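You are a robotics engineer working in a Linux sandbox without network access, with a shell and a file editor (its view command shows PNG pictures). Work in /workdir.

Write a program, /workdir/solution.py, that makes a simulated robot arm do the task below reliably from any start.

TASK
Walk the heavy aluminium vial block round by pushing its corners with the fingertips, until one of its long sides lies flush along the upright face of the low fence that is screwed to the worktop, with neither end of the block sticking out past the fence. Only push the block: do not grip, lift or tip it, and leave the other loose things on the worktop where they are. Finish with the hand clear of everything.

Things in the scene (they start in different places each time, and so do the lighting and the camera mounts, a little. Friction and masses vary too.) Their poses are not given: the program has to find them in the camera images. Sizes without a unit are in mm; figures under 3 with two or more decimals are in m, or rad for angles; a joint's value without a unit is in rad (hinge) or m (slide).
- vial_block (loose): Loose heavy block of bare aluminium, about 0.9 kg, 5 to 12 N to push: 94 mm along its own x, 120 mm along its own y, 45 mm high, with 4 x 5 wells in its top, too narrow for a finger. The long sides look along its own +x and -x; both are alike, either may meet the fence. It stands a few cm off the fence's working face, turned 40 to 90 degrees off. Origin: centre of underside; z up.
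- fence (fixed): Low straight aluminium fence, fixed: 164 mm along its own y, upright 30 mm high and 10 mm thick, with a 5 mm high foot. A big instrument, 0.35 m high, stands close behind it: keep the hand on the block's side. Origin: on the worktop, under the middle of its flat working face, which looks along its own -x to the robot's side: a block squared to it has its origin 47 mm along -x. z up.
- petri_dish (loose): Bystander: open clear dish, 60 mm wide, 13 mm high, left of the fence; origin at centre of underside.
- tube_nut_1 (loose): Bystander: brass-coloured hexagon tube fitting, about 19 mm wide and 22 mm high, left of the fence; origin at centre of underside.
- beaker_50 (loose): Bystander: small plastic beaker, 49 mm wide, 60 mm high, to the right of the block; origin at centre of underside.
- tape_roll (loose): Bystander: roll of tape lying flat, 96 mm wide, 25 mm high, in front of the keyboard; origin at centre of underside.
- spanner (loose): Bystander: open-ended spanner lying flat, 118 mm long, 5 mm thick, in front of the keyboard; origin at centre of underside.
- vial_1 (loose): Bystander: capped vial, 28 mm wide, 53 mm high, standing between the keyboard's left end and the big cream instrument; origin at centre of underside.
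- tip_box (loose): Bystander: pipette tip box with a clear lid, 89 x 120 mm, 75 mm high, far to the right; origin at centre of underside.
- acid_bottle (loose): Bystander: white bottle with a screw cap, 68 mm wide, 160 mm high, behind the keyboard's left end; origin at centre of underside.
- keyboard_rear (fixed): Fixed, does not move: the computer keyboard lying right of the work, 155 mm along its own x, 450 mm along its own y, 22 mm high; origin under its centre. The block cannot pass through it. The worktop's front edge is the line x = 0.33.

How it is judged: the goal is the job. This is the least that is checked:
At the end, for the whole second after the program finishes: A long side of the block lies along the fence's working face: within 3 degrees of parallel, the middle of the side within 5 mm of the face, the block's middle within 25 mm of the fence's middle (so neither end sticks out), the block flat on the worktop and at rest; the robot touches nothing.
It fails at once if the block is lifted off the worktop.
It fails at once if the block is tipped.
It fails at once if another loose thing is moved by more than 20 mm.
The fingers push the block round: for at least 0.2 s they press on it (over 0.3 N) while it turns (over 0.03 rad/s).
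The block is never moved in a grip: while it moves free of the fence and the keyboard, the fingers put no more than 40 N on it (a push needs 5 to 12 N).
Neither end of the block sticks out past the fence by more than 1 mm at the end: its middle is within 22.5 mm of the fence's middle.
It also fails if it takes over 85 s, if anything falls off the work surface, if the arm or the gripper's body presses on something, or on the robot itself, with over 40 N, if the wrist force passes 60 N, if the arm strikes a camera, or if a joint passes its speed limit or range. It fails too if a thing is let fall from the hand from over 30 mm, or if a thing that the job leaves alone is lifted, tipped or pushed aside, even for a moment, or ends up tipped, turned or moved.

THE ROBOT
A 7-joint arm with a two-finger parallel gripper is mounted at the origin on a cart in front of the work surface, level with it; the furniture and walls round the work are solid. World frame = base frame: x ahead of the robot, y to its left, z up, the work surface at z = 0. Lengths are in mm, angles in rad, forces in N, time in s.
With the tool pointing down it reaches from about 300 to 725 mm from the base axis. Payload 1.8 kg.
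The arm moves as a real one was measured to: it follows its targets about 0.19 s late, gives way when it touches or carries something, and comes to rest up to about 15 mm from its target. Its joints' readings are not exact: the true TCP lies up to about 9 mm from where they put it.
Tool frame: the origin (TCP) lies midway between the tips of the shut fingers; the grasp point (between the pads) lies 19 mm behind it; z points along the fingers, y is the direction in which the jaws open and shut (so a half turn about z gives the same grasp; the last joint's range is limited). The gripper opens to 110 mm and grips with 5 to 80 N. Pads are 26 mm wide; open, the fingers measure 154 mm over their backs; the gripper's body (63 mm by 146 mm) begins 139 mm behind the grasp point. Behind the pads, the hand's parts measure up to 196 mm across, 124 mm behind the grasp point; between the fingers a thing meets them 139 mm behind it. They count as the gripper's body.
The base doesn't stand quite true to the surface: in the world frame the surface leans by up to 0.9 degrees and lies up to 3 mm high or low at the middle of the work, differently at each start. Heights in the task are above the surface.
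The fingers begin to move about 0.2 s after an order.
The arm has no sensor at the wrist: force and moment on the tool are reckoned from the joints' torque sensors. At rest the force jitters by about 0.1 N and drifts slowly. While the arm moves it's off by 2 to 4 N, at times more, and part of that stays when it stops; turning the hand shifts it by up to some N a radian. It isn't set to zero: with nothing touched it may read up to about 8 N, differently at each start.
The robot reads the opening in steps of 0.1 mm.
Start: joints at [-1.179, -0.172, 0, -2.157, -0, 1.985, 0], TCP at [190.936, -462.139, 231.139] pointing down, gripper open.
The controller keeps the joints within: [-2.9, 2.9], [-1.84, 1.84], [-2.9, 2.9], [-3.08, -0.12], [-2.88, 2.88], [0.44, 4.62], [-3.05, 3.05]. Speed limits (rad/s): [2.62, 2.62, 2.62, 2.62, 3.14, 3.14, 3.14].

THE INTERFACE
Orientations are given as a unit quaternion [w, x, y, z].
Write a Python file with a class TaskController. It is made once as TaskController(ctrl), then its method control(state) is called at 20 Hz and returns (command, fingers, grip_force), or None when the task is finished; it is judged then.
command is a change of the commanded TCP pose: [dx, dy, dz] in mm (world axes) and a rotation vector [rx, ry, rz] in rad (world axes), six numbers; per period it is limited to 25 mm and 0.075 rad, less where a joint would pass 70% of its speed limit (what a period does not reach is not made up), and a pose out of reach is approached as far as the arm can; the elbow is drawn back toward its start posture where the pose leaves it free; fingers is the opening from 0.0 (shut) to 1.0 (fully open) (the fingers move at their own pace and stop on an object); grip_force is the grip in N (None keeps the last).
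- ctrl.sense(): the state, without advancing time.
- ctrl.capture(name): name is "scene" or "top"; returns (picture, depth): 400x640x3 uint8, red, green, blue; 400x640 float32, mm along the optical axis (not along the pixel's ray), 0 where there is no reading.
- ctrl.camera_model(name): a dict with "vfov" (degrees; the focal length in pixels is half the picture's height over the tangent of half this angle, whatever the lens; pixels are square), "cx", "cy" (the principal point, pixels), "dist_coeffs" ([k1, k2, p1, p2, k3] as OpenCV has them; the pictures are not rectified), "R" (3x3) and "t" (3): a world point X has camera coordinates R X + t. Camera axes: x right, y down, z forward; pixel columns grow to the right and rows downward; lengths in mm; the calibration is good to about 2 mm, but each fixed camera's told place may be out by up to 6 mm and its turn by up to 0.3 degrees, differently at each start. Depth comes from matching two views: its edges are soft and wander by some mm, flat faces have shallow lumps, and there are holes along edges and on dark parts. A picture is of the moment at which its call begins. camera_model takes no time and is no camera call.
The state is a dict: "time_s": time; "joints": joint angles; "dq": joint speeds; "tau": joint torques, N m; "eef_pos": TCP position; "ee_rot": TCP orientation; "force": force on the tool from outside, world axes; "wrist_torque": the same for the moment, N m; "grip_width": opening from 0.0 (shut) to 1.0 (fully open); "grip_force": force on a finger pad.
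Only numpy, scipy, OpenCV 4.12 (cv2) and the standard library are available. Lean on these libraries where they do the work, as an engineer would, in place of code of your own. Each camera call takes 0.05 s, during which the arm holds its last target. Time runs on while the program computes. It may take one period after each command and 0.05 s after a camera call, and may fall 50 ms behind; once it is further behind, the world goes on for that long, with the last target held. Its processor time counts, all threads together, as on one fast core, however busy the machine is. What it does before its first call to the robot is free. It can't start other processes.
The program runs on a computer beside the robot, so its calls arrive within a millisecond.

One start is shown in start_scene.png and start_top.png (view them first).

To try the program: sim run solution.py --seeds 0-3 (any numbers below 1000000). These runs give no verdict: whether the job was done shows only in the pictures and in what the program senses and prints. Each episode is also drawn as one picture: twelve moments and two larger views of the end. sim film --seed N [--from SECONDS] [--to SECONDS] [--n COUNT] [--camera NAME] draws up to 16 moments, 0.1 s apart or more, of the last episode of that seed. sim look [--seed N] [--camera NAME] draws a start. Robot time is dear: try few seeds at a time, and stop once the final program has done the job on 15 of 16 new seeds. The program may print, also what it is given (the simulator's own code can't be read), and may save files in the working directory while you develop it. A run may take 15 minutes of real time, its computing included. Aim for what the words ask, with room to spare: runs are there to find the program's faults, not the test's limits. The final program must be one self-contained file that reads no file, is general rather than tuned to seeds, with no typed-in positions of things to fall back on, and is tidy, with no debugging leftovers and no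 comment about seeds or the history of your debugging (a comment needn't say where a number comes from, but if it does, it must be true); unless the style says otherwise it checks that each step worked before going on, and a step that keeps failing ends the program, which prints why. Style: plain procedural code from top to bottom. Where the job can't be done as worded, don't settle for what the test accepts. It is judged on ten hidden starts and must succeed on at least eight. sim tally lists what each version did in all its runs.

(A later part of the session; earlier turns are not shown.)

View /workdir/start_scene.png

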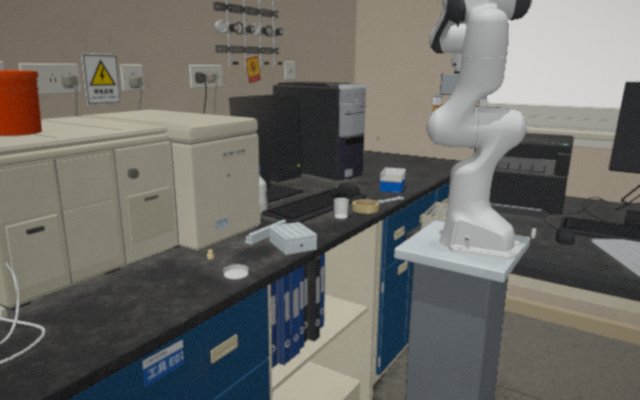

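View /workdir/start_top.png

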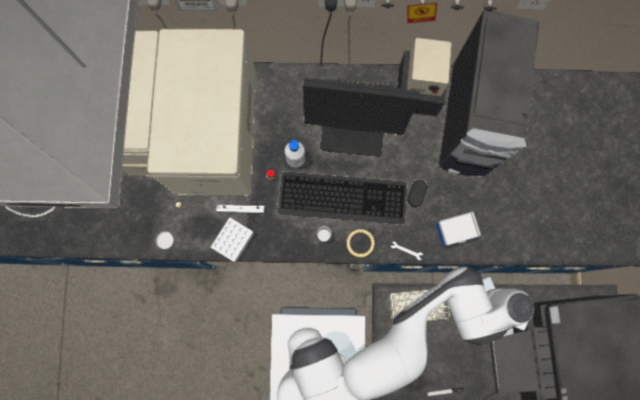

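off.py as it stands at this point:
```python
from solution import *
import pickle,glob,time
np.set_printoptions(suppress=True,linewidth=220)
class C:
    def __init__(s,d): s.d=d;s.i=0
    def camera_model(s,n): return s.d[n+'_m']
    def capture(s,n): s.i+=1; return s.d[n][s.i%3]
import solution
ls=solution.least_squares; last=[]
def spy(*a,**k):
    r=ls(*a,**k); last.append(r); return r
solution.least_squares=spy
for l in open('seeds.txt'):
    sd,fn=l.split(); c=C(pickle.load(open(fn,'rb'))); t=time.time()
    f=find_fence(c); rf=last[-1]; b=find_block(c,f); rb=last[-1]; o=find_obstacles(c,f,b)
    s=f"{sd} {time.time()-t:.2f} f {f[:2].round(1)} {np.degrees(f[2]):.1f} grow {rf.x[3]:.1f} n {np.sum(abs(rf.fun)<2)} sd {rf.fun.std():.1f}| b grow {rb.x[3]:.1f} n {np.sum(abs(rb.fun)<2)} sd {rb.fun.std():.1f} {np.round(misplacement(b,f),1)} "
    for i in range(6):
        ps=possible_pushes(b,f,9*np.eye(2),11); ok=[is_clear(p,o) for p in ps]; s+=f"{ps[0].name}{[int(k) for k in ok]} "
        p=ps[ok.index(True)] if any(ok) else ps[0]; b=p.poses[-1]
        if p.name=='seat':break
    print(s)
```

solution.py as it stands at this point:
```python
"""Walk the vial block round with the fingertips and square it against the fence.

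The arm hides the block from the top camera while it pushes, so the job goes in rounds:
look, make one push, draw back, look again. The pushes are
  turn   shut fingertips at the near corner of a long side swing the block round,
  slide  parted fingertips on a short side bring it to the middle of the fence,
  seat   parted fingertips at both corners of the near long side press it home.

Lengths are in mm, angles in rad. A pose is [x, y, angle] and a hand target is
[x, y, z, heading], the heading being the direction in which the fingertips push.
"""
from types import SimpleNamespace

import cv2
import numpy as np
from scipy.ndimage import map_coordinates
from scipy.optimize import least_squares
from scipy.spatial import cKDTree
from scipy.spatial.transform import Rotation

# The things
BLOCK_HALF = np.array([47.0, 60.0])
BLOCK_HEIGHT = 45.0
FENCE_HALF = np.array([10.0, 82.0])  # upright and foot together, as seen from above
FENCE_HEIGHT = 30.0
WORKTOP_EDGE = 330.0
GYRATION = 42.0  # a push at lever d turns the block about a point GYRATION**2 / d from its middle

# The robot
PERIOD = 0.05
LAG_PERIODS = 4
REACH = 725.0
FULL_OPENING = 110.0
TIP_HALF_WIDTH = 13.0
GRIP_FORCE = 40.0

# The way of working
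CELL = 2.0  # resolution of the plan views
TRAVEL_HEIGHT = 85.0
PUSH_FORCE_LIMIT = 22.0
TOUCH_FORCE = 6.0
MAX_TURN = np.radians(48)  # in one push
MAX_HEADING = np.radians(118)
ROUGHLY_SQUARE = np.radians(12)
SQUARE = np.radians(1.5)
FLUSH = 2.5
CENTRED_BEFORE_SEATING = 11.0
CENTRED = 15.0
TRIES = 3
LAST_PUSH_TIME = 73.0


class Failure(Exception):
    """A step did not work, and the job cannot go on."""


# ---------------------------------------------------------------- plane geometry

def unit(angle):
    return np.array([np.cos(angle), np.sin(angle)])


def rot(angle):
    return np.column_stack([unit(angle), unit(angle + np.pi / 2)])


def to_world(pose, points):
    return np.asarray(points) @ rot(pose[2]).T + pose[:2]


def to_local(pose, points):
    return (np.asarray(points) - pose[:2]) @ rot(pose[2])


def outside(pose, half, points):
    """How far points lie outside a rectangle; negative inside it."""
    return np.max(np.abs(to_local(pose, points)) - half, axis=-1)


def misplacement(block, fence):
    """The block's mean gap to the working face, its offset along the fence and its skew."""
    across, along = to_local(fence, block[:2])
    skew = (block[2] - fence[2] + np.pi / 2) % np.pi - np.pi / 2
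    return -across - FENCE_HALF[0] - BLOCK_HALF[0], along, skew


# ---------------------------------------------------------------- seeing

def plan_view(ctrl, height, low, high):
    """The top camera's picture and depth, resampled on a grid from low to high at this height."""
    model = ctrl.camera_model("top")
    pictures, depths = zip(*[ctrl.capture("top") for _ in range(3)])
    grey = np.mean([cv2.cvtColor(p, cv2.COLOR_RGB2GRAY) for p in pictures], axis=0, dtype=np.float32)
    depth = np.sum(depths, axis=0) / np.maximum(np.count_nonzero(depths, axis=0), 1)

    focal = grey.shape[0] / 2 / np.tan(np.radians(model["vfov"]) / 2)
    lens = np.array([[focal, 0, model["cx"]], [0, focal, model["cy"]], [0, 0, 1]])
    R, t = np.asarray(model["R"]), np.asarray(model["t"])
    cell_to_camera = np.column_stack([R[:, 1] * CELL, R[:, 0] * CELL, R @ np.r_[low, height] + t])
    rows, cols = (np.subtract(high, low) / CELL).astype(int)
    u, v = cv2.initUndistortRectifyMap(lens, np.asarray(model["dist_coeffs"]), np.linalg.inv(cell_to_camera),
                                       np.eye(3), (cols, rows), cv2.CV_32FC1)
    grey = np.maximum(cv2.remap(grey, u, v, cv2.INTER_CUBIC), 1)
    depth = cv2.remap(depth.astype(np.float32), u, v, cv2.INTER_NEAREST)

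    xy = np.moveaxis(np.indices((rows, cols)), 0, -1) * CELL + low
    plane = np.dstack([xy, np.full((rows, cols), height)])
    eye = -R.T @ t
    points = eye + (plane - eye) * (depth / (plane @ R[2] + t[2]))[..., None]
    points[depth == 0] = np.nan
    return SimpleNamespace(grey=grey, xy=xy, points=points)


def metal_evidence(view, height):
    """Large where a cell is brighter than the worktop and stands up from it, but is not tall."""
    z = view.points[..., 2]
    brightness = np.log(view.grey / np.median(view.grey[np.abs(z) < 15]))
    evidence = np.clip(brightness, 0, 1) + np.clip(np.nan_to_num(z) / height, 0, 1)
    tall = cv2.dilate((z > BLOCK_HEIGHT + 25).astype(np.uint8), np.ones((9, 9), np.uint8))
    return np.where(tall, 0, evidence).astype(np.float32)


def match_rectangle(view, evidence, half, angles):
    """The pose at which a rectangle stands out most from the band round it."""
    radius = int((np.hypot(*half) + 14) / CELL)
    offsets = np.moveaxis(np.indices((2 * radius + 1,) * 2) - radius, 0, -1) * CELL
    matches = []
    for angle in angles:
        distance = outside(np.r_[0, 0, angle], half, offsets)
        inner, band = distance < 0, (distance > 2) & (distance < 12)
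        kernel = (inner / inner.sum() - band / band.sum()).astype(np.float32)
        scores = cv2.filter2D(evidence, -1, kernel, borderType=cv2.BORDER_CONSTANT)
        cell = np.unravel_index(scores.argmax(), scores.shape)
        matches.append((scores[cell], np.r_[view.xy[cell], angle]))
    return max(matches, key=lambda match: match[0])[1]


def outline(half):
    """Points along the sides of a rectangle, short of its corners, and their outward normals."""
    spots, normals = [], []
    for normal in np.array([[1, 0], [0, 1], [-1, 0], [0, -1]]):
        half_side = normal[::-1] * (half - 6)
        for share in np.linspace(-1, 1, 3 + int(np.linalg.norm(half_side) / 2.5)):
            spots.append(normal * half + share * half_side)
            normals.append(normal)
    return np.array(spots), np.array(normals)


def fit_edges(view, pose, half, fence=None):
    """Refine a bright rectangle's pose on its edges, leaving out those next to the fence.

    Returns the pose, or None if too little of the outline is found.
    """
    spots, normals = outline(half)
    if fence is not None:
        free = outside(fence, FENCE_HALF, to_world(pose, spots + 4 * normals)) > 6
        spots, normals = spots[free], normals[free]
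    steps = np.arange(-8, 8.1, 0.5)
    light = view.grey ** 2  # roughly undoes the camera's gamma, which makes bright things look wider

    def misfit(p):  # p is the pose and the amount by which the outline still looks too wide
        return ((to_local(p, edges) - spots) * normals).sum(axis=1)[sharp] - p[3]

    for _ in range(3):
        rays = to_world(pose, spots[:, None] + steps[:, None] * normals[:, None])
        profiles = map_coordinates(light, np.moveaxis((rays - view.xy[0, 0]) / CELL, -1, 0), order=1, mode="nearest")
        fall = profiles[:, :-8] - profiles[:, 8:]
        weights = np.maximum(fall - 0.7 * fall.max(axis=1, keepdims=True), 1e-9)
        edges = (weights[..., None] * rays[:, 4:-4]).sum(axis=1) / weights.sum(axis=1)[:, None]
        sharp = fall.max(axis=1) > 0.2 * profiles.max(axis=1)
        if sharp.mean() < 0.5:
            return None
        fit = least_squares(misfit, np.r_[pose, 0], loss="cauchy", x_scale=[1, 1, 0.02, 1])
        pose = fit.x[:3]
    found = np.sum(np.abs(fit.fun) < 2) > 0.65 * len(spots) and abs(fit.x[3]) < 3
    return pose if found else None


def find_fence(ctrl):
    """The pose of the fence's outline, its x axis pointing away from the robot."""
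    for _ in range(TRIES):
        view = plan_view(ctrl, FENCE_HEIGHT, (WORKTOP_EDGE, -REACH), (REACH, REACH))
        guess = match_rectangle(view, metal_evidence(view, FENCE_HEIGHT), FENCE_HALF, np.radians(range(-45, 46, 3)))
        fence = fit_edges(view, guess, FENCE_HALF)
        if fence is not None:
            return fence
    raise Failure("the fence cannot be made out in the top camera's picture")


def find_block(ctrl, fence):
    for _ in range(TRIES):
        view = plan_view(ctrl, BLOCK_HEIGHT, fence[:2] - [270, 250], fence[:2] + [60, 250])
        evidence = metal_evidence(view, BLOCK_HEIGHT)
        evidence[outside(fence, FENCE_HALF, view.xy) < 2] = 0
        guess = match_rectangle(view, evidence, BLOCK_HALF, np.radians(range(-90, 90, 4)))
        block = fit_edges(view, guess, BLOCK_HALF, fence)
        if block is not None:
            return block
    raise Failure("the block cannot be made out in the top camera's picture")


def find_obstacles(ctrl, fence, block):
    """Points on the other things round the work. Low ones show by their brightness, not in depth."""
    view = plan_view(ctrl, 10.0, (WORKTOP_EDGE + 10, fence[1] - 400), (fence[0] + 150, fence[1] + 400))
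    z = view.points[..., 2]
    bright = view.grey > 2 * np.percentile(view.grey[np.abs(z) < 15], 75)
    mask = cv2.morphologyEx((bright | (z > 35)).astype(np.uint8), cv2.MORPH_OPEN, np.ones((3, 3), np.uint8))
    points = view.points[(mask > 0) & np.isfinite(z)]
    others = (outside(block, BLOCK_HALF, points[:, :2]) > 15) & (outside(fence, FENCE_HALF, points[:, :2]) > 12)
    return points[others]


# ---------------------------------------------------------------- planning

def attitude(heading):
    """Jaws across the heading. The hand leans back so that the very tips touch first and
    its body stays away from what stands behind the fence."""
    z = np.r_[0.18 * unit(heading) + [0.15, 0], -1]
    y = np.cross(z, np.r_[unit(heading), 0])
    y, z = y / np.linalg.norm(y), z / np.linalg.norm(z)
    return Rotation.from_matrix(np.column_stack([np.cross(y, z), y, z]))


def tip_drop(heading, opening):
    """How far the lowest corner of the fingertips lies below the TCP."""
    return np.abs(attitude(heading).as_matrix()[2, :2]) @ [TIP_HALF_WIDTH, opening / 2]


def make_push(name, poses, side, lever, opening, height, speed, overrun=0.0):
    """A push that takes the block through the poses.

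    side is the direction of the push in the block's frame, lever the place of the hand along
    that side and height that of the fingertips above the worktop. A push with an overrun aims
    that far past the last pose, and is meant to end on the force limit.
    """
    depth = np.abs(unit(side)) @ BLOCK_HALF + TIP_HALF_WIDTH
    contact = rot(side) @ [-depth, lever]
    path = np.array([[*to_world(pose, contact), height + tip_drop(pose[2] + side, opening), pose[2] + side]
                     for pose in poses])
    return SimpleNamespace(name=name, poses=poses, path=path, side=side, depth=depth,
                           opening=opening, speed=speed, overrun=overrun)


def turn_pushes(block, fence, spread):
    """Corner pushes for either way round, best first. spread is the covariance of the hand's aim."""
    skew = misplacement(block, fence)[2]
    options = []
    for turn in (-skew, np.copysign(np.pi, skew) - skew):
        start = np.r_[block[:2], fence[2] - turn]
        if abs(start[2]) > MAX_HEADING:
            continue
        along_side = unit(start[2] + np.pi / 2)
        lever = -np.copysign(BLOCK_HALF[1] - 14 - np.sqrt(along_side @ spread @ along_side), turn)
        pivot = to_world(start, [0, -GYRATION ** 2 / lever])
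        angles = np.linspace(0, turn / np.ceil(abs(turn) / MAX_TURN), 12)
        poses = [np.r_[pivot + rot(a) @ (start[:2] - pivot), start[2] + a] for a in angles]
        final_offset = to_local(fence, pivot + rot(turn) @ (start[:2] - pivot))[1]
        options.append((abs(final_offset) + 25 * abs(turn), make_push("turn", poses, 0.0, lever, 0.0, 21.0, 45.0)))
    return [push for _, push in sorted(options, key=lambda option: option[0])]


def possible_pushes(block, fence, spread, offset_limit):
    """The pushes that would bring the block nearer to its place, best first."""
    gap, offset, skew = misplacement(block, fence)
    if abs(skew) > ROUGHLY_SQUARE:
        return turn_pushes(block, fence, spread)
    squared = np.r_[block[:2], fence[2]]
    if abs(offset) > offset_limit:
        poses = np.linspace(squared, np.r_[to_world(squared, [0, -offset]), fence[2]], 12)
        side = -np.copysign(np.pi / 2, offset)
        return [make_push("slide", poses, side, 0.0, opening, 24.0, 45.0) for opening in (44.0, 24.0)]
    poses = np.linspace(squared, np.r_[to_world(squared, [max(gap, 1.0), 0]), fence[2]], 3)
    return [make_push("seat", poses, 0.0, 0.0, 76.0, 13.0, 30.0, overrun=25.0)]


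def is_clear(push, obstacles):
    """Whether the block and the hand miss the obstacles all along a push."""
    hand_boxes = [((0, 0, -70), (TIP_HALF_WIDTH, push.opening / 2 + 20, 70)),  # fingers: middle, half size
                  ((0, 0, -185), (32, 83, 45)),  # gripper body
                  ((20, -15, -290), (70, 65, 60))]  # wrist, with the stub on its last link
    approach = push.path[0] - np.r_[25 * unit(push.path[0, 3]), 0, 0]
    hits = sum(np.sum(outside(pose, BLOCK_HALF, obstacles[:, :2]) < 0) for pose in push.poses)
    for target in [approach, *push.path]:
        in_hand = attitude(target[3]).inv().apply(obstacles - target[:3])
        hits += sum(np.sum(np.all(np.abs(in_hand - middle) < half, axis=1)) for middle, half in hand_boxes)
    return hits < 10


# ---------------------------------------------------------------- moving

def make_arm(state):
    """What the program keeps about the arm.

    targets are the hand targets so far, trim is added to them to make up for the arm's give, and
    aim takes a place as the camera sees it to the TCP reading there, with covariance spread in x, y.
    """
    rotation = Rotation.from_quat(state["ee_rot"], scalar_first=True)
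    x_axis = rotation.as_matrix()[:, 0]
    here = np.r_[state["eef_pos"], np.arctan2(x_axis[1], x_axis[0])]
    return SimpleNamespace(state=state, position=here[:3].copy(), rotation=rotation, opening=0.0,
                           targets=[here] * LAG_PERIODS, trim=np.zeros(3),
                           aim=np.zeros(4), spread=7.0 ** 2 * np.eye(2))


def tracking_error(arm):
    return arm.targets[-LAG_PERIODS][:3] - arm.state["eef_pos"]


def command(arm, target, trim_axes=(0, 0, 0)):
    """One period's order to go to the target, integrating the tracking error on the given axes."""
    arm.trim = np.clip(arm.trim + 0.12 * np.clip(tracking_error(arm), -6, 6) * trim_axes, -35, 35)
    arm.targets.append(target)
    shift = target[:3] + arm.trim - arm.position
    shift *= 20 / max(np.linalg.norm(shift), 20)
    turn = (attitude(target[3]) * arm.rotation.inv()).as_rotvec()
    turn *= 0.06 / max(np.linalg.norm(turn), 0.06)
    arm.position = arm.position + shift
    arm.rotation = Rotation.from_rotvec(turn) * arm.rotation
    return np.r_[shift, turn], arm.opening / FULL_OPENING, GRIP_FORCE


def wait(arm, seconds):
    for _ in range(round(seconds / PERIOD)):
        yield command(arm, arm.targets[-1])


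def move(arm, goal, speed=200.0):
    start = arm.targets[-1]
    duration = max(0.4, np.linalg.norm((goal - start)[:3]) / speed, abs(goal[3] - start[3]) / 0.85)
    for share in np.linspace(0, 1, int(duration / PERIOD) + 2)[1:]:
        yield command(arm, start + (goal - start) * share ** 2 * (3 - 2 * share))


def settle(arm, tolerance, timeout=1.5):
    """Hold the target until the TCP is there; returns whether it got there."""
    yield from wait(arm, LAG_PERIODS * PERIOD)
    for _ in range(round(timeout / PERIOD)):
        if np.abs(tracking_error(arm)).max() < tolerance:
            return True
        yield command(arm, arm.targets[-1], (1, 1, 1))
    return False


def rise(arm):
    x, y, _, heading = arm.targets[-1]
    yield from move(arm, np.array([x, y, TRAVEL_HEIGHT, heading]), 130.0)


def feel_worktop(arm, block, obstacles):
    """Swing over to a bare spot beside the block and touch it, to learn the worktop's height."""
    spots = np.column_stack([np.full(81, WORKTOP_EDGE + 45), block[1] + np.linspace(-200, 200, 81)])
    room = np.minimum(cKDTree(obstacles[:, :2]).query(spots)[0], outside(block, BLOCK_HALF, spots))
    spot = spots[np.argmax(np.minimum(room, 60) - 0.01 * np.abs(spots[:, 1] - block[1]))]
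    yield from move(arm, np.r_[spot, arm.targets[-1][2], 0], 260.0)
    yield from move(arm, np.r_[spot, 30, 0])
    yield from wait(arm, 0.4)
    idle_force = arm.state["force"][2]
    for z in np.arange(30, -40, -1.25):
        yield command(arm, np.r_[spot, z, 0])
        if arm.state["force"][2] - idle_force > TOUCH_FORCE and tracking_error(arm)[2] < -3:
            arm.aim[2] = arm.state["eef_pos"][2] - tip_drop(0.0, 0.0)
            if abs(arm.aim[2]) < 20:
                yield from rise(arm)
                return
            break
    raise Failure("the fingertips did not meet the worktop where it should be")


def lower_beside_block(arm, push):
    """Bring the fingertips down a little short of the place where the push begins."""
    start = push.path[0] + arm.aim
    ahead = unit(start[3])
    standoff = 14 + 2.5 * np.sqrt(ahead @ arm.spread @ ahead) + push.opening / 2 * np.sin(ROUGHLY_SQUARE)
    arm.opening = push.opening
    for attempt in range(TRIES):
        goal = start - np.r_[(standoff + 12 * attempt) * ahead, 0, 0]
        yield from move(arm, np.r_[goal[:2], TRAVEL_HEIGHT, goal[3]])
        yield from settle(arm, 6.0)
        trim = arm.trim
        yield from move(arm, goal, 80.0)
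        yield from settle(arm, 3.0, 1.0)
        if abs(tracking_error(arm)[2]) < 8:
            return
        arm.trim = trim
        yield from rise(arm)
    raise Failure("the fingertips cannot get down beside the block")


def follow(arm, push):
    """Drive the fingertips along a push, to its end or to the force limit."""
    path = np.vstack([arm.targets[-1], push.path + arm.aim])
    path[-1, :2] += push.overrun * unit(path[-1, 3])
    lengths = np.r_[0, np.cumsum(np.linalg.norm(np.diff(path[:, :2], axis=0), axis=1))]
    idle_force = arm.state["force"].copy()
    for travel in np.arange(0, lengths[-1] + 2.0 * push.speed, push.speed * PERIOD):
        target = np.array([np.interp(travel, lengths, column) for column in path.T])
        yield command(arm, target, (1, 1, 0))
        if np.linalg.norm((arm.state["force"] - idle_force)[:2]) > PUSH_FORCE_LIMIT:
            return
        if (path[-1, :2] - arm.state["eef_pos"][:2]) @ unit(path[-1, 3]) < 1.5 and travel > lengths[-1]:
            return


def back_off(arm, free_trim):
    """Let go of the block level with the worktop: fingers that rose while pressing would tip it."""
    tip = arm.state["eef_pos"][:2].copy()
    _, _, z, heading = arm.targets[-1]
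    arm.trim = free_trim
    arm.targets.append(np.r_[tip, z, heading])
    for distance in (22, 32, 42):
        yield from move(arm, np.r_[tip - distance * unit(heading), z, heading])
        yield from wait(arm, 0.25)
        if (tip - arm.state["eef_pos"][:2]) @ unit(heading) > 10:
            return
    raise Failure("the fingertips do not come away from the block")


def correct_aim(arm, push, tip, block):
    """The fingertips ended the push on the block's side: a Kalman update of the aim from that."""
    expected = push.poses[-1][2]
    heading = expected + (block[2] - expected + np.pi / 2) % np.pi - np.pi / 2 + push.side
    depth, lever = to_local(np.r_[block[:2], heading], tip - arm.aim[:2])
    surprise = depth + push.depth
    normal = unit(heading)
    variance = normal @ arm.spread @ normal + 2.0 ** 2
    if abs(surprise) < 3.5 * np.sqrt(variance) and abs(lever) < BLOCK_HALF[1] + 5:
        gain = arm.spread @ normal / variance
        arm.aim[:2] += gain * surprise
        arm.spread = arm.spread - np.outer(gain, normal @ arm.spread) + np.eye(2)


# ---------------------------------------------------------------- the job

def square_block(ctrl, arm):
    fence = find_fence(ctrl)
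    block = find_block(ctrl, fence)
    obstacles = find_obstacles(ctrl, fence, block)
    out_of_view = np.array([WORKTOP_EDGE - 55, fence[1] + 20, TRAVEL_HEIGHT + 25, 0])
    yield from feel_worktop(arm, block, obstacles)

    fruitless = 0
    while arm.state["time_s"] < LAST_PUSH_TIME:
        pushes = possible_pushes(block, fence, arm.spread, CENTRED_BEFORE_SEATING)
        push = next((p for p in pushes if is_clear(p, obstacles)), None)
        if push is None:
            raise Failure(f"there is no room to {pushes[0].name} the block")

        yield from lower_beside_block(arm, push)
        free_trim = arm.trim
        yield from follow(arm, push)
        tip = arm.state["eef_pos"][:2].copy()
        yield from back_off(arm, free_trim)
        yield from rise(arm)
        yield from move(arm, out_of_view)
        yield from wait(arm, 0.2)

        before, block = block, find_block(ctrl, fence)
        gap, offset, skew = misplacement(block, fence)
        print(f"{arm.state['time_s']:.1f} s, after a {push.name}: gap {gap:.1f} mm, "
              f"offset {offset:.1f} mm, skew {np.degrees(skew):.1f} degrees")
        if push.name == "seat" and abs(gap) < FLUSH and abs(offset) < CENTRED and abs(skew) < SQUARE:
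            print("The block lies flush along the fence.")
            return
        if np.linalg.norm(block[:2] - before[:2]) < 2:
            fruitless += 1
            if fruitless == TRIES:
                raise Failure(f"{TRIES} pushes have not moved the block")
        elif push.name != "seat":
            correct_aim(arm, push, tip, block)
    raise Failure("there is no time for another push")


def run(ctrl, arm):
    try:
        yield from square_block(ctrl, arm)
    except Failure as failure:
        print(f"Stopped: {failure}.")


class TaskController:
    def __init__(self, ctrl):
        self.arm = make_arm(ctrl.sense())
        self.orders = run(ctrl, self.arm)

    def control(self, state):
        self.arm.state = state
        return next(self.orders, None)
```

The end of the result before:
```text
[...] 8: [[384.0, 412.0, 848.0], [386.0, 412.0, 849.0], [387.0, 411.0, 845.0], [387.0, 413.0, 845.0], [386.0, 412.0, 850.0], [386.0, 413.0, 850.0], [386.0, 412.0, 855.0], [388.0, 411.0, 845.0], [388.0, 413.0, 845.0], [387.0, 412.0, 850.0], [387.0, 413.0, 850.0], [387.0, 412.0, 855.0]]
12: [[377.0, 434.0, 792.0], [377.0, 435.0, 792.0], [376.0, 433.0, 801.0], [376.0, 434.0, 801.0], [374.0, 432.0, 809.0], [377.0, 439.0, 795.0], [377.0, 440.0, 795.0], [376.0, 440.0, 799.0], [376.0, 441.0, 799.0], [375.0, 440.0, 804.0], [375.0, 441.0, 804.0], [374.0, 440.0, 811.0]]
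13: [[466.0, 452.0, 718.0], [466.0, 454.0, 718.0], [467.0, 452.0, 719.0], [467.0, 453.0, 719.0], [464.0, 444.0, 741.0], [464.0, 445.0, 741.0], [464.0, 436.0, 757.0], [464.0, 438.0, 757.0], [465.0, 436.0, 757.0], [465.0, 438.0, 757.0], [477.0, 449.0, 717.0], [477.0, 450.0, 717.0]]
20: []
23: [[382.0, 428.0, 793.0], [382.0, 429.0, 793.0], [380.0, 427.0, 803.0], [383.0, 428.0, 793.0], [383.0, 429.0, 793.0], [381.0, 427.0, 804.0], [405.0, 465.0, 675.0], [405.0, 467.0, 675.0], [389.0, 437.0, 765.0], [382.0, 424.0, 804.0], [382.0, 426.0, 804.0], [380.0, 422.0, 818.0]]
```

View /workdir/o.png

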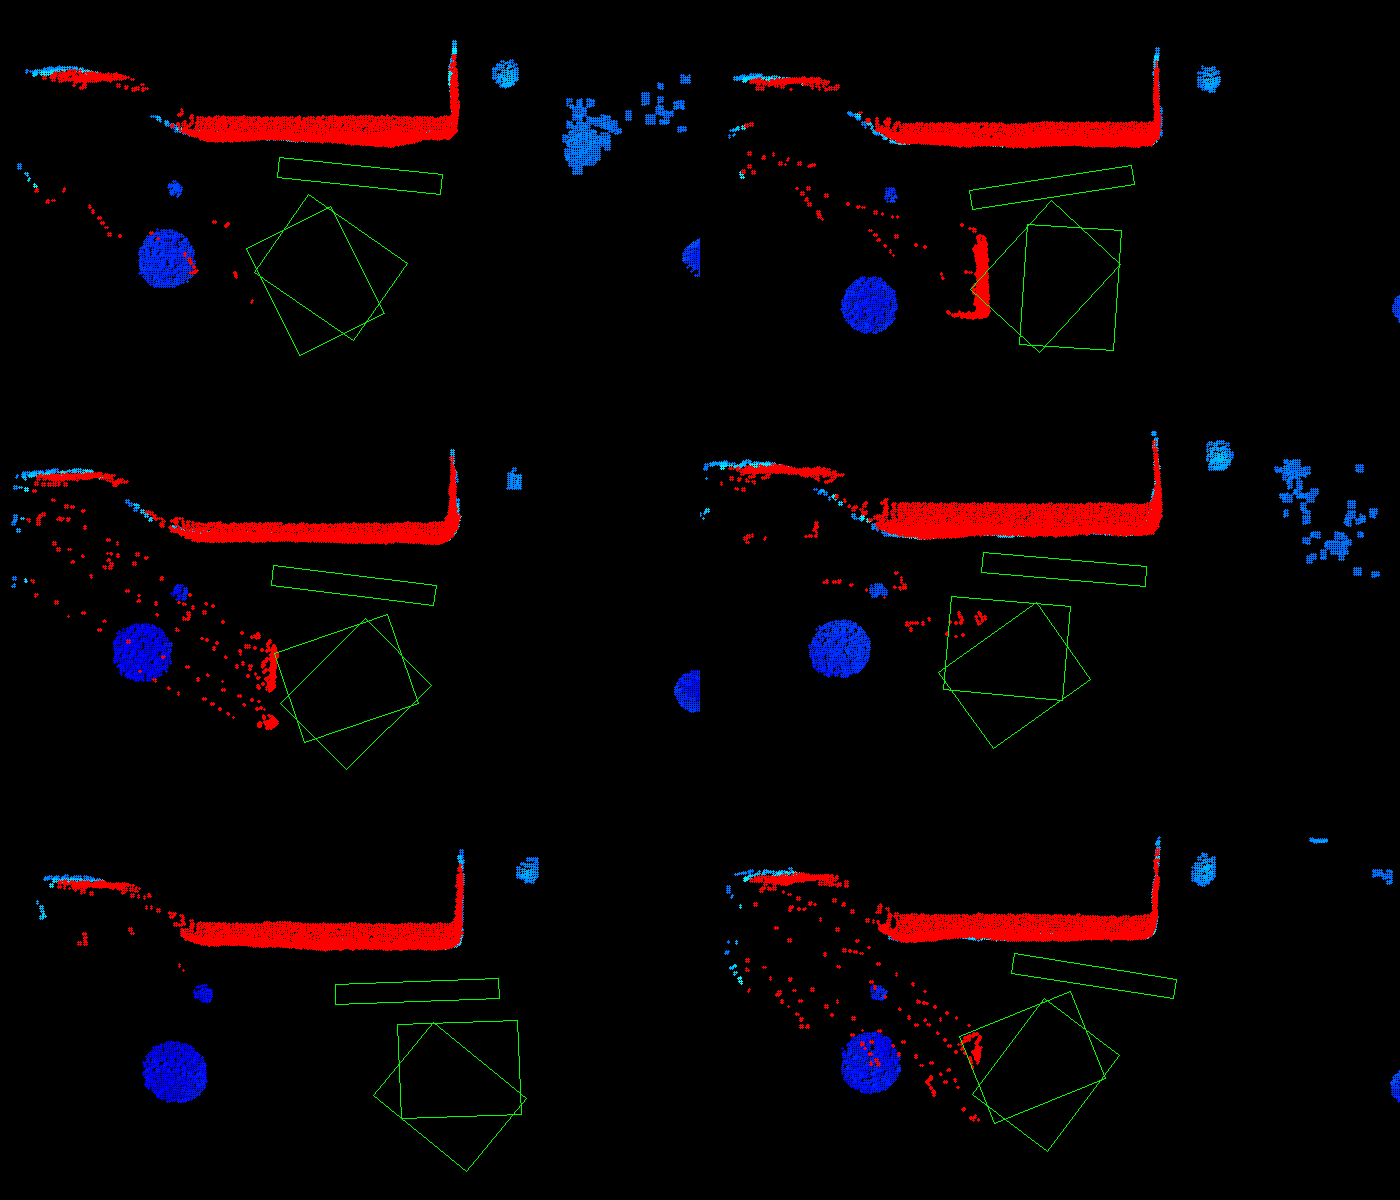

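```bash
cd /workdir; python3 - <<'E'
s=open('solution.py').read()
s=s.replace("(WORKTOP_EDGE + 10, fence[1] - 400), (fence[0] + 150, fence[1] + 400))","(WORKTOP_EDGE + 10, fence[1] - 330), (fence[0] + 220, fence[1] + 270))")
s=s.replace("""    hits = sum(np.sum(outside(pose, BLOCK_HALF, obstacles[:, :2]) < 0) for pose in push.poses)
""","""    low_obstacles = obstacles[obstacles[:, 2] < BLOCK_HEIGHT, :2]
    hits = sum(np.sum(outside(pose, BLOCK_HALF, low_obstacles) < 0) for pose in push.poses)
""")
s=s.replace("cKDTree(obstacles[:, :2])","cKDTree(obstacles[:, :2])")
open('solution.py','w').write(s)
E
python3 off.py | cut -d']' -f3- | grep 0
cat > dbg_tail.py <<'E'

import pickle, time as _t
np.set_printoptions(suppress=True,linewidth=200)
LOG=[]; TAG=['']; ARM=[None]; BL=[]
def _wrap(name):
    f=globals()[name]
    def g(arm,*a,**k):
        TAG[0]=name; i0=len(LOG); r=yield from f(arm,*a,**k); TAG[0]=''
        if name=='follow':
            p=a[0]; F=np.array([l[0]['force'] for l in LOG[i0:]])-LOG[i0][0]['force']; z=np.array([l[0]['eef_pos'][2] for l in LOG[i0:]])-p.path[0,2]-arm.aim[2]
            print(f'   {p.name} h {np.degrees(p.path[0,3]):.0f}->{np.degrees(p.path[-1,3]):.0f} T {len(F)*.05:.1f} Fmax {np.linalg.norm(F[:,:2],axis=1).max():.1f} Fz {F[:,2].min():.1f}..{F[:,2].max():.1f} dz {z.min():.1f}..{z.max():.1f} trim {arm.trim.round()} aim {arm.aim[:3].round(1)}')
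        return r
    globals()[name]=g
for n in ('follow','back_off','lower_beside_block','feel_worktop'): _wrap(n)
_ca=correct_aim
def correct_aim(arm,push,tip,block):
    a=arm.aim.copy(); _ca(arm,push,tip,block); e=push.poses[-1]; b=np.r_[block[:2],e[2]+(block[2]-e[2]+np.pi/2)%np.pi-np.pi/2]
    print('      vs plan',(block[:2]-e[:2]).round(1),np.degrees(b[2]-e[2]).round(1),'tip',to_local(b,tip-arm.aim[:2]).round(1),'daim',(arm.aim-a)[:2].round(1))
_TC=TaskController
class TaskController(_TC):
    def control(self,st):
        LOG.append((st,self.arm.targets[-1],self.arm.trim.copy(),TAG[0])); r=_TC.control(self,st)
        if r is None:
            J=np.array([l[0]['joints'] for l in LOG]); n='data/log%d.pkl'%(_t.time_ns()%10**8)
            print('   J',J.min(0).round(2),J.max(0).round(2),n); pickle.dump(LOG,open(n,'wb'))
        return r
E
cat solution.py dbg_tail.py > dbg.py; sim run dbg.py --seeds 0,1,20,21
```

```text
seed 0: ran (31.49 s, 0.49 s of it while the program computed)
  peaks (forces smoothed over 0.04 s; joint_speed as a share of its limit): {'wrist_N': 25.02, 'joint_speed': 0.52}
  printed:
       turn h -78->-45 T 2.2 Fmax 4.0 Fz -2.2..0.6 dz -5.6..0.0 trim [-4. -5. -5.] aim [0.  0.  5.9]
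    15.4 s, after a turn: gap 33.3 mm, offset 10.7 mm, skew -31.7 degrees
          vs plan [-5. -5.] 1.8 tip [-60.2 -32. ] daim [-1.7  1.6]
       turn h -43->-11 T 2.0 Fmax 4.7 Fz -1.5..1.9 dz -7.9..0.2 trim [-2. -5. -2.] aim [-1.7  1.6  5.9]
    23.2 s, after a turn: gap 9.9 mm, offset -1.8 mm, skew -0.4 degrees
          vs plan [-1.6 -5.5] -0.4 tip [-60.  -36.7] daim [0.2 0.2]
       seat h -11->-11 T 2.8 Fmax 22.8 Fz -0.2..10.9 dz -3.3..0.7 trim [22. -4. -2.] aim [-1.5  1.7  5.9]
    30.0 s, after a seat: gap 0.7 mm, offset -1.9 mm, skew 0.2 degrees
    The block lies flush along the fence.
       J [-1.18 -1.43 -0.06 -2.93 -0.69  1.82 -0.14] [ 0.88  0.06  2.05 -2.13  0.68  2.8   2.11] data/log17600324.pkl
seed 1: stopped at 6.36 s: the force at the wrist passed 60 N (6.36 s, 0.26 s of it while the program computed)
  peaks (forces smoothed over 0.04 s; joint_speed as a share of its limit): {'wrist_N': 61.06, 'joint_speed': 0.36}
seed 20: ran (32.34 s, 0.49 s of it while the program computed)
  peaks (forces smoothed over 0.04 s; joint_speed as a share of its limit): {'wrist_N': 27.51, 'joint_speed': 0.61}
  printed:
       turn h -40->2 T 2.6 Fmax 5.0 Fz -2.2..0.7 dz -1.3..0.7 trim [-1.  2. -1.] aim [ 0.   0.  -1.6]
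    13.7 s, after a turn: gap 27.8 mm, offset -42.0 mm, skew -1.6 degrees
          vs plan [-7.8 -2.2] -1.6 tip [-59.4 -41.1] daim [7.6 0.1]
       slide h 92->92 T 2.0 Fmax 4.2 Fz -0.8..2.8 dz 0.5..2.0 trim [4. 6. 0.] aim [ 7.6  0.1 -1.6]
    22.6 s, after a slide: gap 28.5 mm, offset -9.7 mm, skew -0.3 degrees
          vs plan [-0.3 -9.7] -0.3 tip [  0.9 -72.3] daim [-0.1  8.3]
       seat h 2->2 T 3.7 Fmax 22.5 Fz 0.0..14.3 dz -9.1..2.5 trim [27. -2.  1.] aim [ 7.5  8.4 -1.6]
    30.8 s, after a seat: gap 0.9 mm, offset -12.2 mm, skew 0.1 degrees
    The block lies flush along the fence.
       J [-1.18 -1.18 -0.73 -3.04 -0.75  1.99 -1.63] [ 0.9   0.05  1.34 -2.16  0.62  3.17  1.58] data/log60055962.pkl
seed 21: stopped at 6.53 s: the force at the wrist passed 60 N (6.53 s, 0.24 s of it while the program computed)
  peaks (forces smoothed over 0.04 s; joint_speed as a share of its limit): {'wrist_N': 60.37, 'joint_speed': 0.38}
seed 0 drawn, picture: /workdir/pics/film_43_0.png
seed 1 drawn, picture: /workdir/pics/film_43_1.png
seed 20 drawn, picture: /workdir/pics/film_43_20.png
seed 21 drawn, picture: /workdir/pics/film_43_21.png
4 run
```

```bash
cd /workdir; sim film --seed 1 --from 4.2 --to 6.4 --n 6 --camera scene; cat > v5.py <<'E'
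import pickle,sys,numpy as np
np.set_printoptions(suppress=True,linewidth=200)
log=pickle.load(open(sys.argv[1],'rb'))
for st,ref,trim,tag in log[::int(sys.argv[4])]:
    if float(sys.argv[2])<st['time_s']<float(sys.argv[3]): print(round(st['time_s'],2),tag[:6],ref.round(1),st['eef_pos'].round(1),trim.round(1),st['force'].round(1),st['joints'].round(2))
E
python3 v5.py data/log17600324.pkl 4 7.5 2;python3 v5.py data/log60055962.pkl 4.5 7 2
```

View /workdir/pics/film_43_1.png

```text
picture: /workdir/pics/part_2_1.png
4.01 feel_w [373.3 416.8 232.   -0. ] [365.3 384.4 230.9] [0. 0. 0.] [-4.5  0.8 -6.4] [-0.36 -0.73  1.16 -2.3   0.51  2.16  0.56]
4.11 feel_w [374.6 423.  232.   -0. ] [368.4 398.  230.8] [0. 0. 0.] [-4.2 -0.3 -6.2] [-0.39 -0.68  1.2  -2.26  0.47  2.17  0.58]
4.21 feel_w [375.  425.2 232.    0. ] [370.7 408.2 230.9] [0. 0. 0.] [-3.9  0.7 -6.9] [-0.4  -0.64  1.22 -2.23  0.44  2.18  0.6 ]
4.31 feel_w [375.  425.2 226.8   0. ] [372.1 414.8 231.3] [0. 0. 0.] [-3.8 -0.5 -7.9] [-0.41 -0.61  1.23 -2.22  0.41  2.18  0.62]
4.41 feel_w [375.  425.2 212.8   0. ] [373.3 418.1 230.9] [0. 0. 0.] [-5.7 -0.6 -7.1] [-0.41 -0.59  1.24 -2.21  0.39  2.19  0.63]
4.51 feel_w [375.  425.2 191.9   0. ] [374.5 420.6 226.4] [0. 0. 0.] [-4.7 -1.3 -3.8] [-0.41 -0.56  1.25 -2.21  0.37  2.21  0.65]
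4.61 feel_w [375.  425.2 166.4   0. ] [375.7 423.5 214.9] [0. 0. 0.] [-6.   0.6 -3.7] [-0.42 -0.54  1.28 -2.22  0.35  2.25  0.67]
4.71 feel_w [375.  425.2 138.2   0. ] [376.5 425.  194.3] [0. 0. 0.] [-3.9  0.4 -2.7] [-0.45 -0.51  1.33 -2.25  0.33  2.31  0.69]
4.81 feel_w [375.  425.2 109.5   0. ] [376.5 424.9 166.9] [0. 0. 0.] [-4.7  0.3 -4.6] [-0.5  -0.48  1.41 -2.29  0.31  2.38  0.72]
4.91 feel_w [375.  425.2  82.4   0. ] [375.6 424.  136.2] [0. 0. 0.] [-4.6  0.1 -5.9] [-0.58 -0.45  1.51 -2.32  0.3   2.46  0.74]
5.01 feel_w [375.  425.2  58.9   0. ] [374.4 423.  106.2] [0. 0. 0.] [-5.   0.2 -6.8] [-0.67 -0.44  1.63 -2.35  0.3   2.53  0.76]
5.11 feel_w [375.  425.2  41.2   0. ] [373.9 421.8  80.1] [0. 0. 0.] [-5.6 -0.1 -6.6] [-0.78 -0.44  1.75 -2.37  0.31  2.59  0.76]
5.21 feel_w [375.  425.2  31.3   0. ] [371.7 422.5  58.7] [0. 0. 0.] [-5.4 -0.3 -6. ] [-0.87 -0.44  1.85 -2.38  0.32  2.64  0.76]
5.31 feel_w [375.  425.2  30.    0. ] [369.9 422.8  43.6] [0. 0. 0.] [-3.3  0.5 -7.9] [-0.93 -0.45  1.93 -2.38  0.34  2.67  0.76]
5.41 feel_w [375.  425.2  30.    0. ] [369.7 422.   35.3] [0. 0. 0.] [-4.4  0.3 -5.8] [-0.96 -0.46  1.96 -2.38  0.36  2.69  0.76]
5.51 feel_w [375.  425.2  30.    0. ] [369.9 421.1  32.3] [0. 0. 0.] [-4.4 -0.3 -6.2] [-0.97 -0.46  1.97 -2.38  0.37  2.69  0.75]
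5.61 feel_w [375.  425.2  30.    0. ] [369.9 421.   31.8] [0. 0. 0.] [-4.5 -0.1 -5.5] [-0.97 -0.47  1.97 -2.38  0.38  2.69  0.75]
5.71 feel_w [375.  425.2  30.    0. ] [369.6 421.4  31.7] [0. 0. 0.] [-4.1 -0.8 -5.8] [-0.97 -0.47  1.97 -2.38  0.39  2.69  0.74]
5.81 feel_w [375.  425.2  27.5   0. ] [369.4 421.7  31.6] [0. 0. 0.] [-4.4  0.2 -6. ] [-0.97 -0.47  1.97 -2.38  0.39  2.69  0.74]
5.91 feel_w [375.  425.2  25.    0. ] [369.1 421.9  31.3] [0. 0. 0.] [-3.9 -0.4 -5.5] [-0.97 -0.47  1.97 -2.38  0.4   2.69  0.73]
6.01 feel_w [375.  425.2  22.5   0. ] [368.5 422.5  30.1] [0. 0. 0.] [-3.9  0.1 -5.8] [-0.98 -0.47  1.98 -2.38  0.41  2.69  0.73]
6.11 feel_w [375.  425.2  20.    0. ] [367.9 423.   28.1] [0. 0. 0.] [-4.3  0.9 -6.3] [-0.98 -0.47  1.99 -2.38  0.42  2.7   0.72]
6.21 feel_w [375.  425.2  17.5   0. ] [367.6 423.   25.6] [0. 0. 0.] [-3.5 -0.1 -6. ] [-0.99 -0.48  1.99 -2.38  0.43  2.7   0.71]
6.31 feel_w [375.  425.2  15.    0. ] [367.5 422.7  22.9] [0. 0. 0.] [-4.2  0.8 -6. ] [-0.99 -0.49  2.   -2.38  0.44  2.71  0.71]
6.41 feel_w [375.  425.2  12.5   0. ] [367.5 422.3  20.3] [0. 0. 0.] [-3.8  0.2 -5.3] [-1.   -0.49  2.01 -2.38  0.45  2.71  0.7 ]
6.51 feel_w [375.  425.2  10.    0. ] [367.6 422.   17.7] [0. 0. 0.] [-4.7  0.3 -4.8] [-1.01 -0.5   2.02 -2.38  0.47  2.72  0.69]
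6.61 feel_w [375.  425.2   7.5   0. ] [367.6 421.7  15.1] [0. 0. 0.] [-4.6  0.5 -5.3] [-1.01 -0.51  2.03 -2.38  0.48  2.72  0.69]
6.71 feel_w [375.  425.2   5.    0. ] [367.5 421.5  12.7] [0. 0. 0.] [-4.3  1.5 -5.5] [-1.02 -0.51  2.04 -2.38  0.49  2.72  0.68]
6.81 feel_w [375.  425.2   2.5   0. ] [367.7 421.7  10.5] [0. 0. 0.] [-6.7  0.  -2.2] [-1.02 -0.52  2.05 -2.38  0.5   2.73  0.67]
6.91 feel_w [375.  425.2   2.7   0. ] [368.  422.1   9.8] [0. 0. 0.] [-8.6 -1.8  3.4] [-1.03 -0.52  2.05 -2.38  0.51  2.73  0.67]
7.01 feel_w [375.  425.2  12.6   0. ] [368.2 422.3   9.8] [0. 0. 0.] [-8.8 -2.6  2.7] [-1.03 -0.52  2.05 -2.38  0.51  2.73  0.66]
7.11 feel_w [375.  425.2  28.9   0. ] [369.2 422.8  10.9] [0. 0. 0.] [-7.5  0.5 -4.6] [-1.03 -0.52  2.05 -2.38  0.51  2.73  0.66]
7.21 feel_w [375.  425.2  47.9   0. ] [372.8 424.   17.2] [0. 0. 0.] [-4.7  1.2 -8.9] [-1.01 -0.52  2.02 -2.38  0.51  2.73  0.66]
7.31 feel_w [375.  425.2  66.1   0. ] [377.2 424.1  30. ] [0. 0. 0.] [-4.4 -1.3 -8.7] [-0.96 -0.52  1.96 -2.37  0.51  2.71  0.66]
7.41 feel_w [375.  425.2  79.7   0. ] [380.9 424.3  47.4] [0. 0. 0.] [-4.1 -0.5 -7.7] [-0.9  -0.52  1.89 -2.37  0.49  2.67  0.66]
4.58 feel_w [375.  114.9  28.8   0. ] [371.9 113.9  27.9] [0. 0. 0.] [-1.1 -4.9 -0.6] [-0.17 -0.36  0.75 -3.03  0.57  3.    0.01]
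4.68 feel_w [375.  114.9  26.2   0. ] [372.4 114.5  28.3] [0. 0. 0.] [-1.  -5.6 -1. ] [-0.17 -0.36  0.75 -3.03  0.57  3.    0.01]
4.78 feel_w [375.  114.9  23.8   0. ] [373.  114.6  28.3] [0. 0. 0.] [-1.  -5.3 -0.5] [-0.17 -0.36  0.75 -3.03  0.57  3.    0.01]
4.88 feel_w [375.  114.9  21.2   0. ] [373.8 114.6  27.5] [0. 0. 0.] [-0.7 -4.6 -0.4] [-0.18 -0.35  0.76 -3.03  0.57  3.01  0.01]
4.98 feel_w [375.  114.9  18.8   0. ] [374.2 114.5  25.7] [0. 0. 0.] [-0.7 -5.1 -0.3] [-0.18 -0.34  0.77 -3.03  0.57  3.02  0.01]
5.08 feel_w [375.  114.9  16.2   0. ] [374.4 114.4  23.3] [0. 0. 0.] [-1.5 -4.9  0.4] [-0.19 -0.33  0.78 -3.03  0.57  3.04  0.01]
5.18 feel_w [375.  114.9  13.8   0. ] [374.3 114.2  20.7] [0. 0. 0.] [-1.3 -5.5  0.1] [-0.2  -0.31  0.78 -3.03  0.57  3.05  0.01]
5.28 feel_w [375.  114.9  11.2   0. ] [374.2 114.1  18. ] [0. 0. 0.] [-1.8 -5.3 -0. ] [-0.21 -0.3   0.79 -3.03  0.57  3.07  0.01]
5.38 feel_w [375.  114.9   8.8   0. ] [374.1 114.   15.3] [0. 0. 0.] [-1.5 -4.3  0.7] [-0.22 -0.29  0.8  -3.03  0.57  3.08  0.01]
5.48 feel_w [375.  114.9   6.2   0. ] [374.  113.8  12.8] [0. 0. 0.] [-1.7 -4.5  0.9] [-0.23 -0.27  0.82 -3.03  0.57  3.1   0.01]
5.58 feel_w [375.  114.9   3.8   0. ] [373.9 113.6  10.2] [0. 0. 0.] [-0.9 -3.8  0.3] [-0.25 -0.26  0.83 -3.03  0.57  3.11  0.02]
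5.68 feel_w [375.  114.9   1.2   0. ] [373.9 113.4   7.7] [0. 0. 0.] [-0.4 -4.   0.1] [-0.26 -0.25  0.84 -3.03  0.56  3.12  0.02]
5.78 feel_w [375.  114.9  -1.2   0. ] [373.9 113.2   5.2] [0. 0. 0.] [-1.9 -4.2 -0.8] [-0.28 -0.23  0.86 -3.03  0.55  3.14  0.03]
5.88 feel_w [375.  114.9  -3.8   0. ] [374.5 113.2   3.1] [0. 0. 0.] [-5.8 -4.9  5.9] [-0.31 -0.22  0.88 -3.03  0.54  3.15  0.04]
5.98 feel_w [375.  114.9  -3.7   0. ] [375.4 113.4   2.2] [0. 0. 0.] [-11.5  -5.   16. ] [-0.33 -0.22  0.91 -3.03  0.53  3.16  0.05]
6.08 feel_w [375.  114.9   5.6   0. ] [375.7 113.5   1.9] [0. 0. 0.] [-13.4  -6.1  19.7] [-0.35 -0.22  0.93 -3.03  0.53  3.17  0.06]
6.18 feel_w [375.  114.9  21.2   0. ] [376.9 113.7   3.4] [0. 0. 0.] [-4.  -5.1  4. ] [-0.33 -0.22  0.91 -3.03  0.53  3.17  0.06]
6.28 feel_w [375.  114.9  40.    0. ] [376.5 113.7   6. ] [0. 0. 0.] [-1.4 -3.9 -0.7] [-0.29 -0.23  0.85 -3.03  0.53  3.14  0.05]
6.38 feel_w [375.  114.9  58.8   0. ] [374.1 113.9  11.4] [0. 0. 0.] [-0.6 -4.3 -3.3] [-0.23 -0.26  0.8  -3.02  0.55  3.08  0.04]
6.48 feel_w [375.  114.9  74.4   0. ] [374.3 115.4  24.1] [0. 0. 0.] [-0.2 -5.2 -2.7] [-0.2  -0.33  0.75 -3.01  0.56  2.99  0.02]
6.58 feel_w [375.  114.9  83.7   0. ] [377.1 117.5  42.5] [0. 0. 0.] [-1.  -6.2 -2.5] [-0.17 -0.41  0.72 -2.99  0.56  2.89  0.02]
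6.68 lower_ [374.4 116.4  85.   -0. ] [380.3 119.   61.8] [0. 0. 0.] [-0.8 -3.  -1.4] [-0.15 -0.49  0.7  -2.99  0.56  2.82  0.02]
6.78 lower_ [370.  127.   85.   -0.1] [382.5 119.2  76.1] [0. 0. 0.] [-0.5 -4.1 -0.4] [-0.14 -0.55  0.69 -2.98  0.56  2.77  0.02]
6.88 lower_ [362.3 145.7  85.   -0.1] [381.8 121.7  83.1] [0. 0. 0.] [-0.6 -6.1 -1.4] [-0.14 -0.59  0.7  -2.98  0.56  2.75  0.04]
6.98 lower_ [352.3 169.7  85.   -0.2] [376.3 130.5  83.3] [0. 0. 0.] [-0.9 -5.8 -0.1] [-0.13 -0.61  0.74 -2.98  0.58  2.73  0.12]
```

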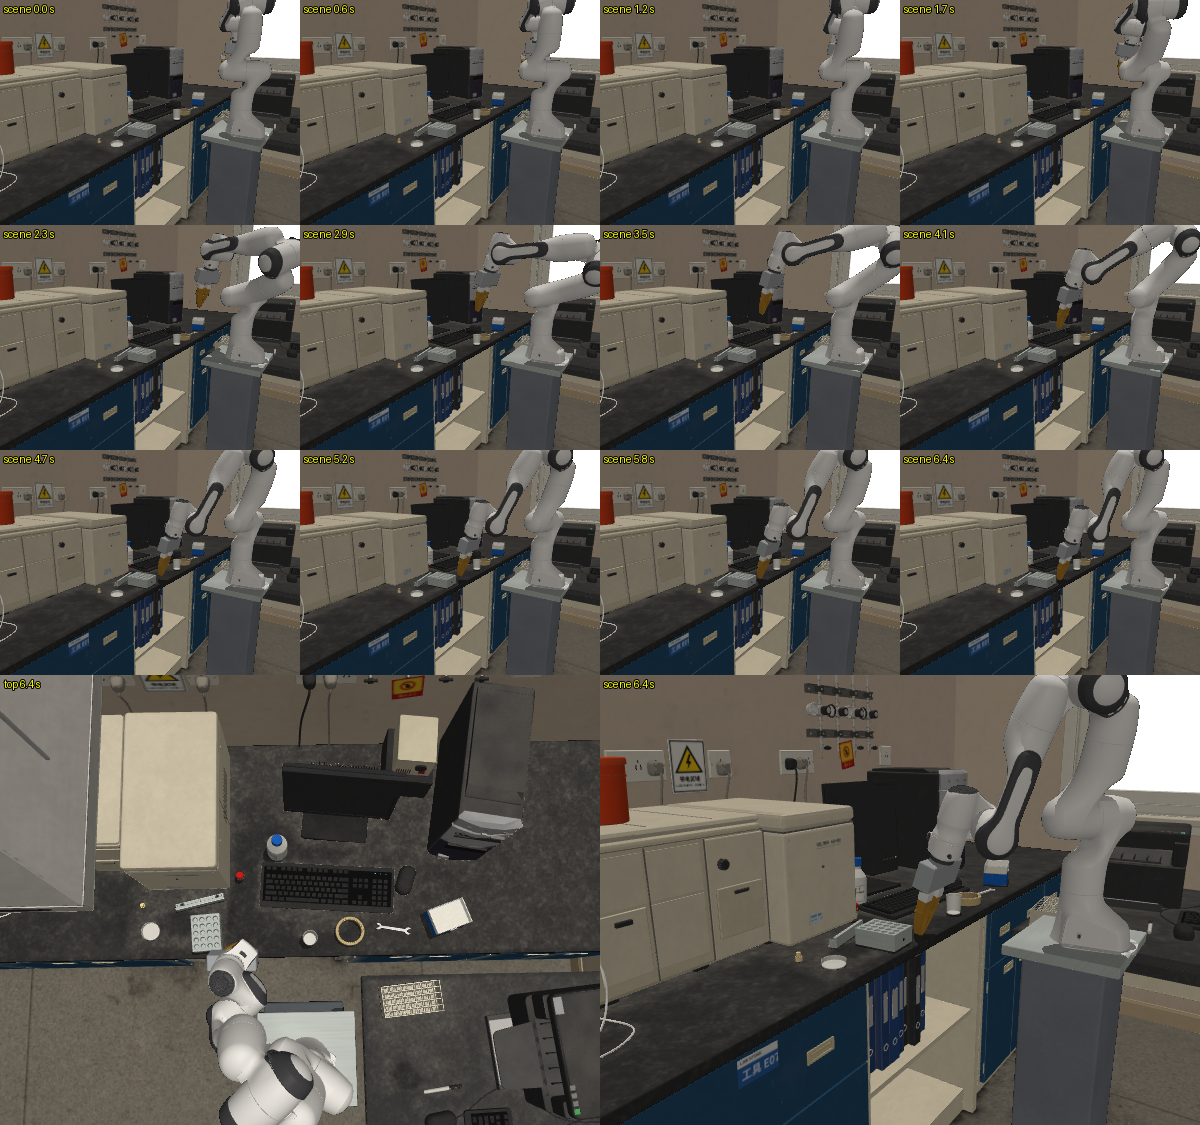

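```bash
cd /workdir; cp dbg.py dbg2.py; cat >> dbg2.py <<'E'
_T2=TaskController
class TaskController(_T2):
    def control(self,st):
        if st['time_s']>5.6: print(round(st['time_s'],2),self.arm.targets[-1].round(1),st['eef_pos'].round(1),st['force'].round(1),st['joints'].round(2),flush=True)
        return _T2.control(self,st) if st['time_s']<7 else None
E
sim run dbg2.py --seeds 1
```

```text
seed 1: stopped at 6.36 s: the force at the wrist passed 60 N (6.36 s, 0.26 s of it while the program computed)
  peaks (forces smoothed over 0.04 s; joint_speed as a share of its limit): {'wrist_N': 61.06, 'joint_speed': 0.36}
  printed:
    5.61 [375.  220.6  13.8   0. ] [374.9 217.7  20. ] [-0.2  2.1  1.1] [-0.39 -0.26  1.12 -2.88  0.15  2.99  0.59]
    5.66 [375.  220.6  12.5   0. ] [374.9 217.7  18.6] [-0.5  2.1  1.2] [-0.4  -0.26  1.13 -2.88  0.14  3.    0.6 ]
    5.71 [375.  220.6  11.2   0. ] [375.  217.6  17.3] [-0.   1.7  1.1] [-0.42 -0.26  1.14 -2.88  0.13  3.    0.61]
    5.76 [375.  220.6  10.    0. ] [375.  217.6  15.9] [0.4 1.5 1.7] [-0.43 -0.25  1.16 -2.88  0.12  3.01  0.61]
    5.81 [375.  220.6   8.8   0. ] [375.  217.6  14.6] [0.2 0.9 1.1] [-0.45 -0.25  1.17 -2.88  0.11  3.01  0.62]
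    5.86 [375.  220.6   7.5   0. ] [375.  217.5  13.2] [0.1 1.  1.1] [-0.47 -0.24  1.18 -2.88  0.1   3.02  0.63]
    5.91 [375.  220.6   6.2   0. ] [375.  217.5  11.9] [0.  2.3 1.1] [-0.48 -0.24  1.2  -2.88  0.09  3.02  0.64]
    5.96 [375.  220.6   5.    0. ] [374.9 217.5  10.5] [-0.6  2.3  1.1] [-0.5  -0.24  1.21 -2.88  0.08  3.03  0.65]
    6.01 [375.  220.6   3.8   0. ] [374.9 217.4   9.2] [-0.9  2.   0.9] [-0.52 -0.24  1.23 -2.88  0.07  3.03  0.65]
    6.06 [375.  220.6   2.5   0. ] [374.9 217.4   7.8] [0.5 1.9 1. ] [-0.54 -0.23  1.25 -2.88  0.06  3.04  0.66]
    6.11 [375.  220.6   1.2   0. ] [375.  217.4   6.6] [-0.8  2.1  3.3] [-0.56 -0.23  1.26 -2.88  0.05  3.04  0.67]
    6.16 [375.  220.6   0.    0. ] [375.4 217.6   5.6] [-4.9  1.2  9.9] [-0.57 -0.23  1.28 -2.88  0.04  3.05  0.68]
    6.21 [375.  220.6  -1.2   0. ] [375.7 217.7   4.7] [-11.2  -0.4  20.9] [-0.59 -0.23  1.3  -2.88  0.03  3.05  0.68]
    6.26 [375.  220.6  -2.5   0. ] [375.8 217.9   3.9] [-17.9  -3.4  34.8] [-0.61 -0.23  1.31 -2.88  0.02  3.06  0.69]
    6.31 [375.  220.6  -3.8   0. ] [376.  217.9   3.3] [-26.5  -5.7  49.4] [-0.62 -0.23  1.33 -2.88  0.01  3.06  0.7 ]
seed 1 drawn, picture: /workdir/pics/film_44_1.png
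1 run
```

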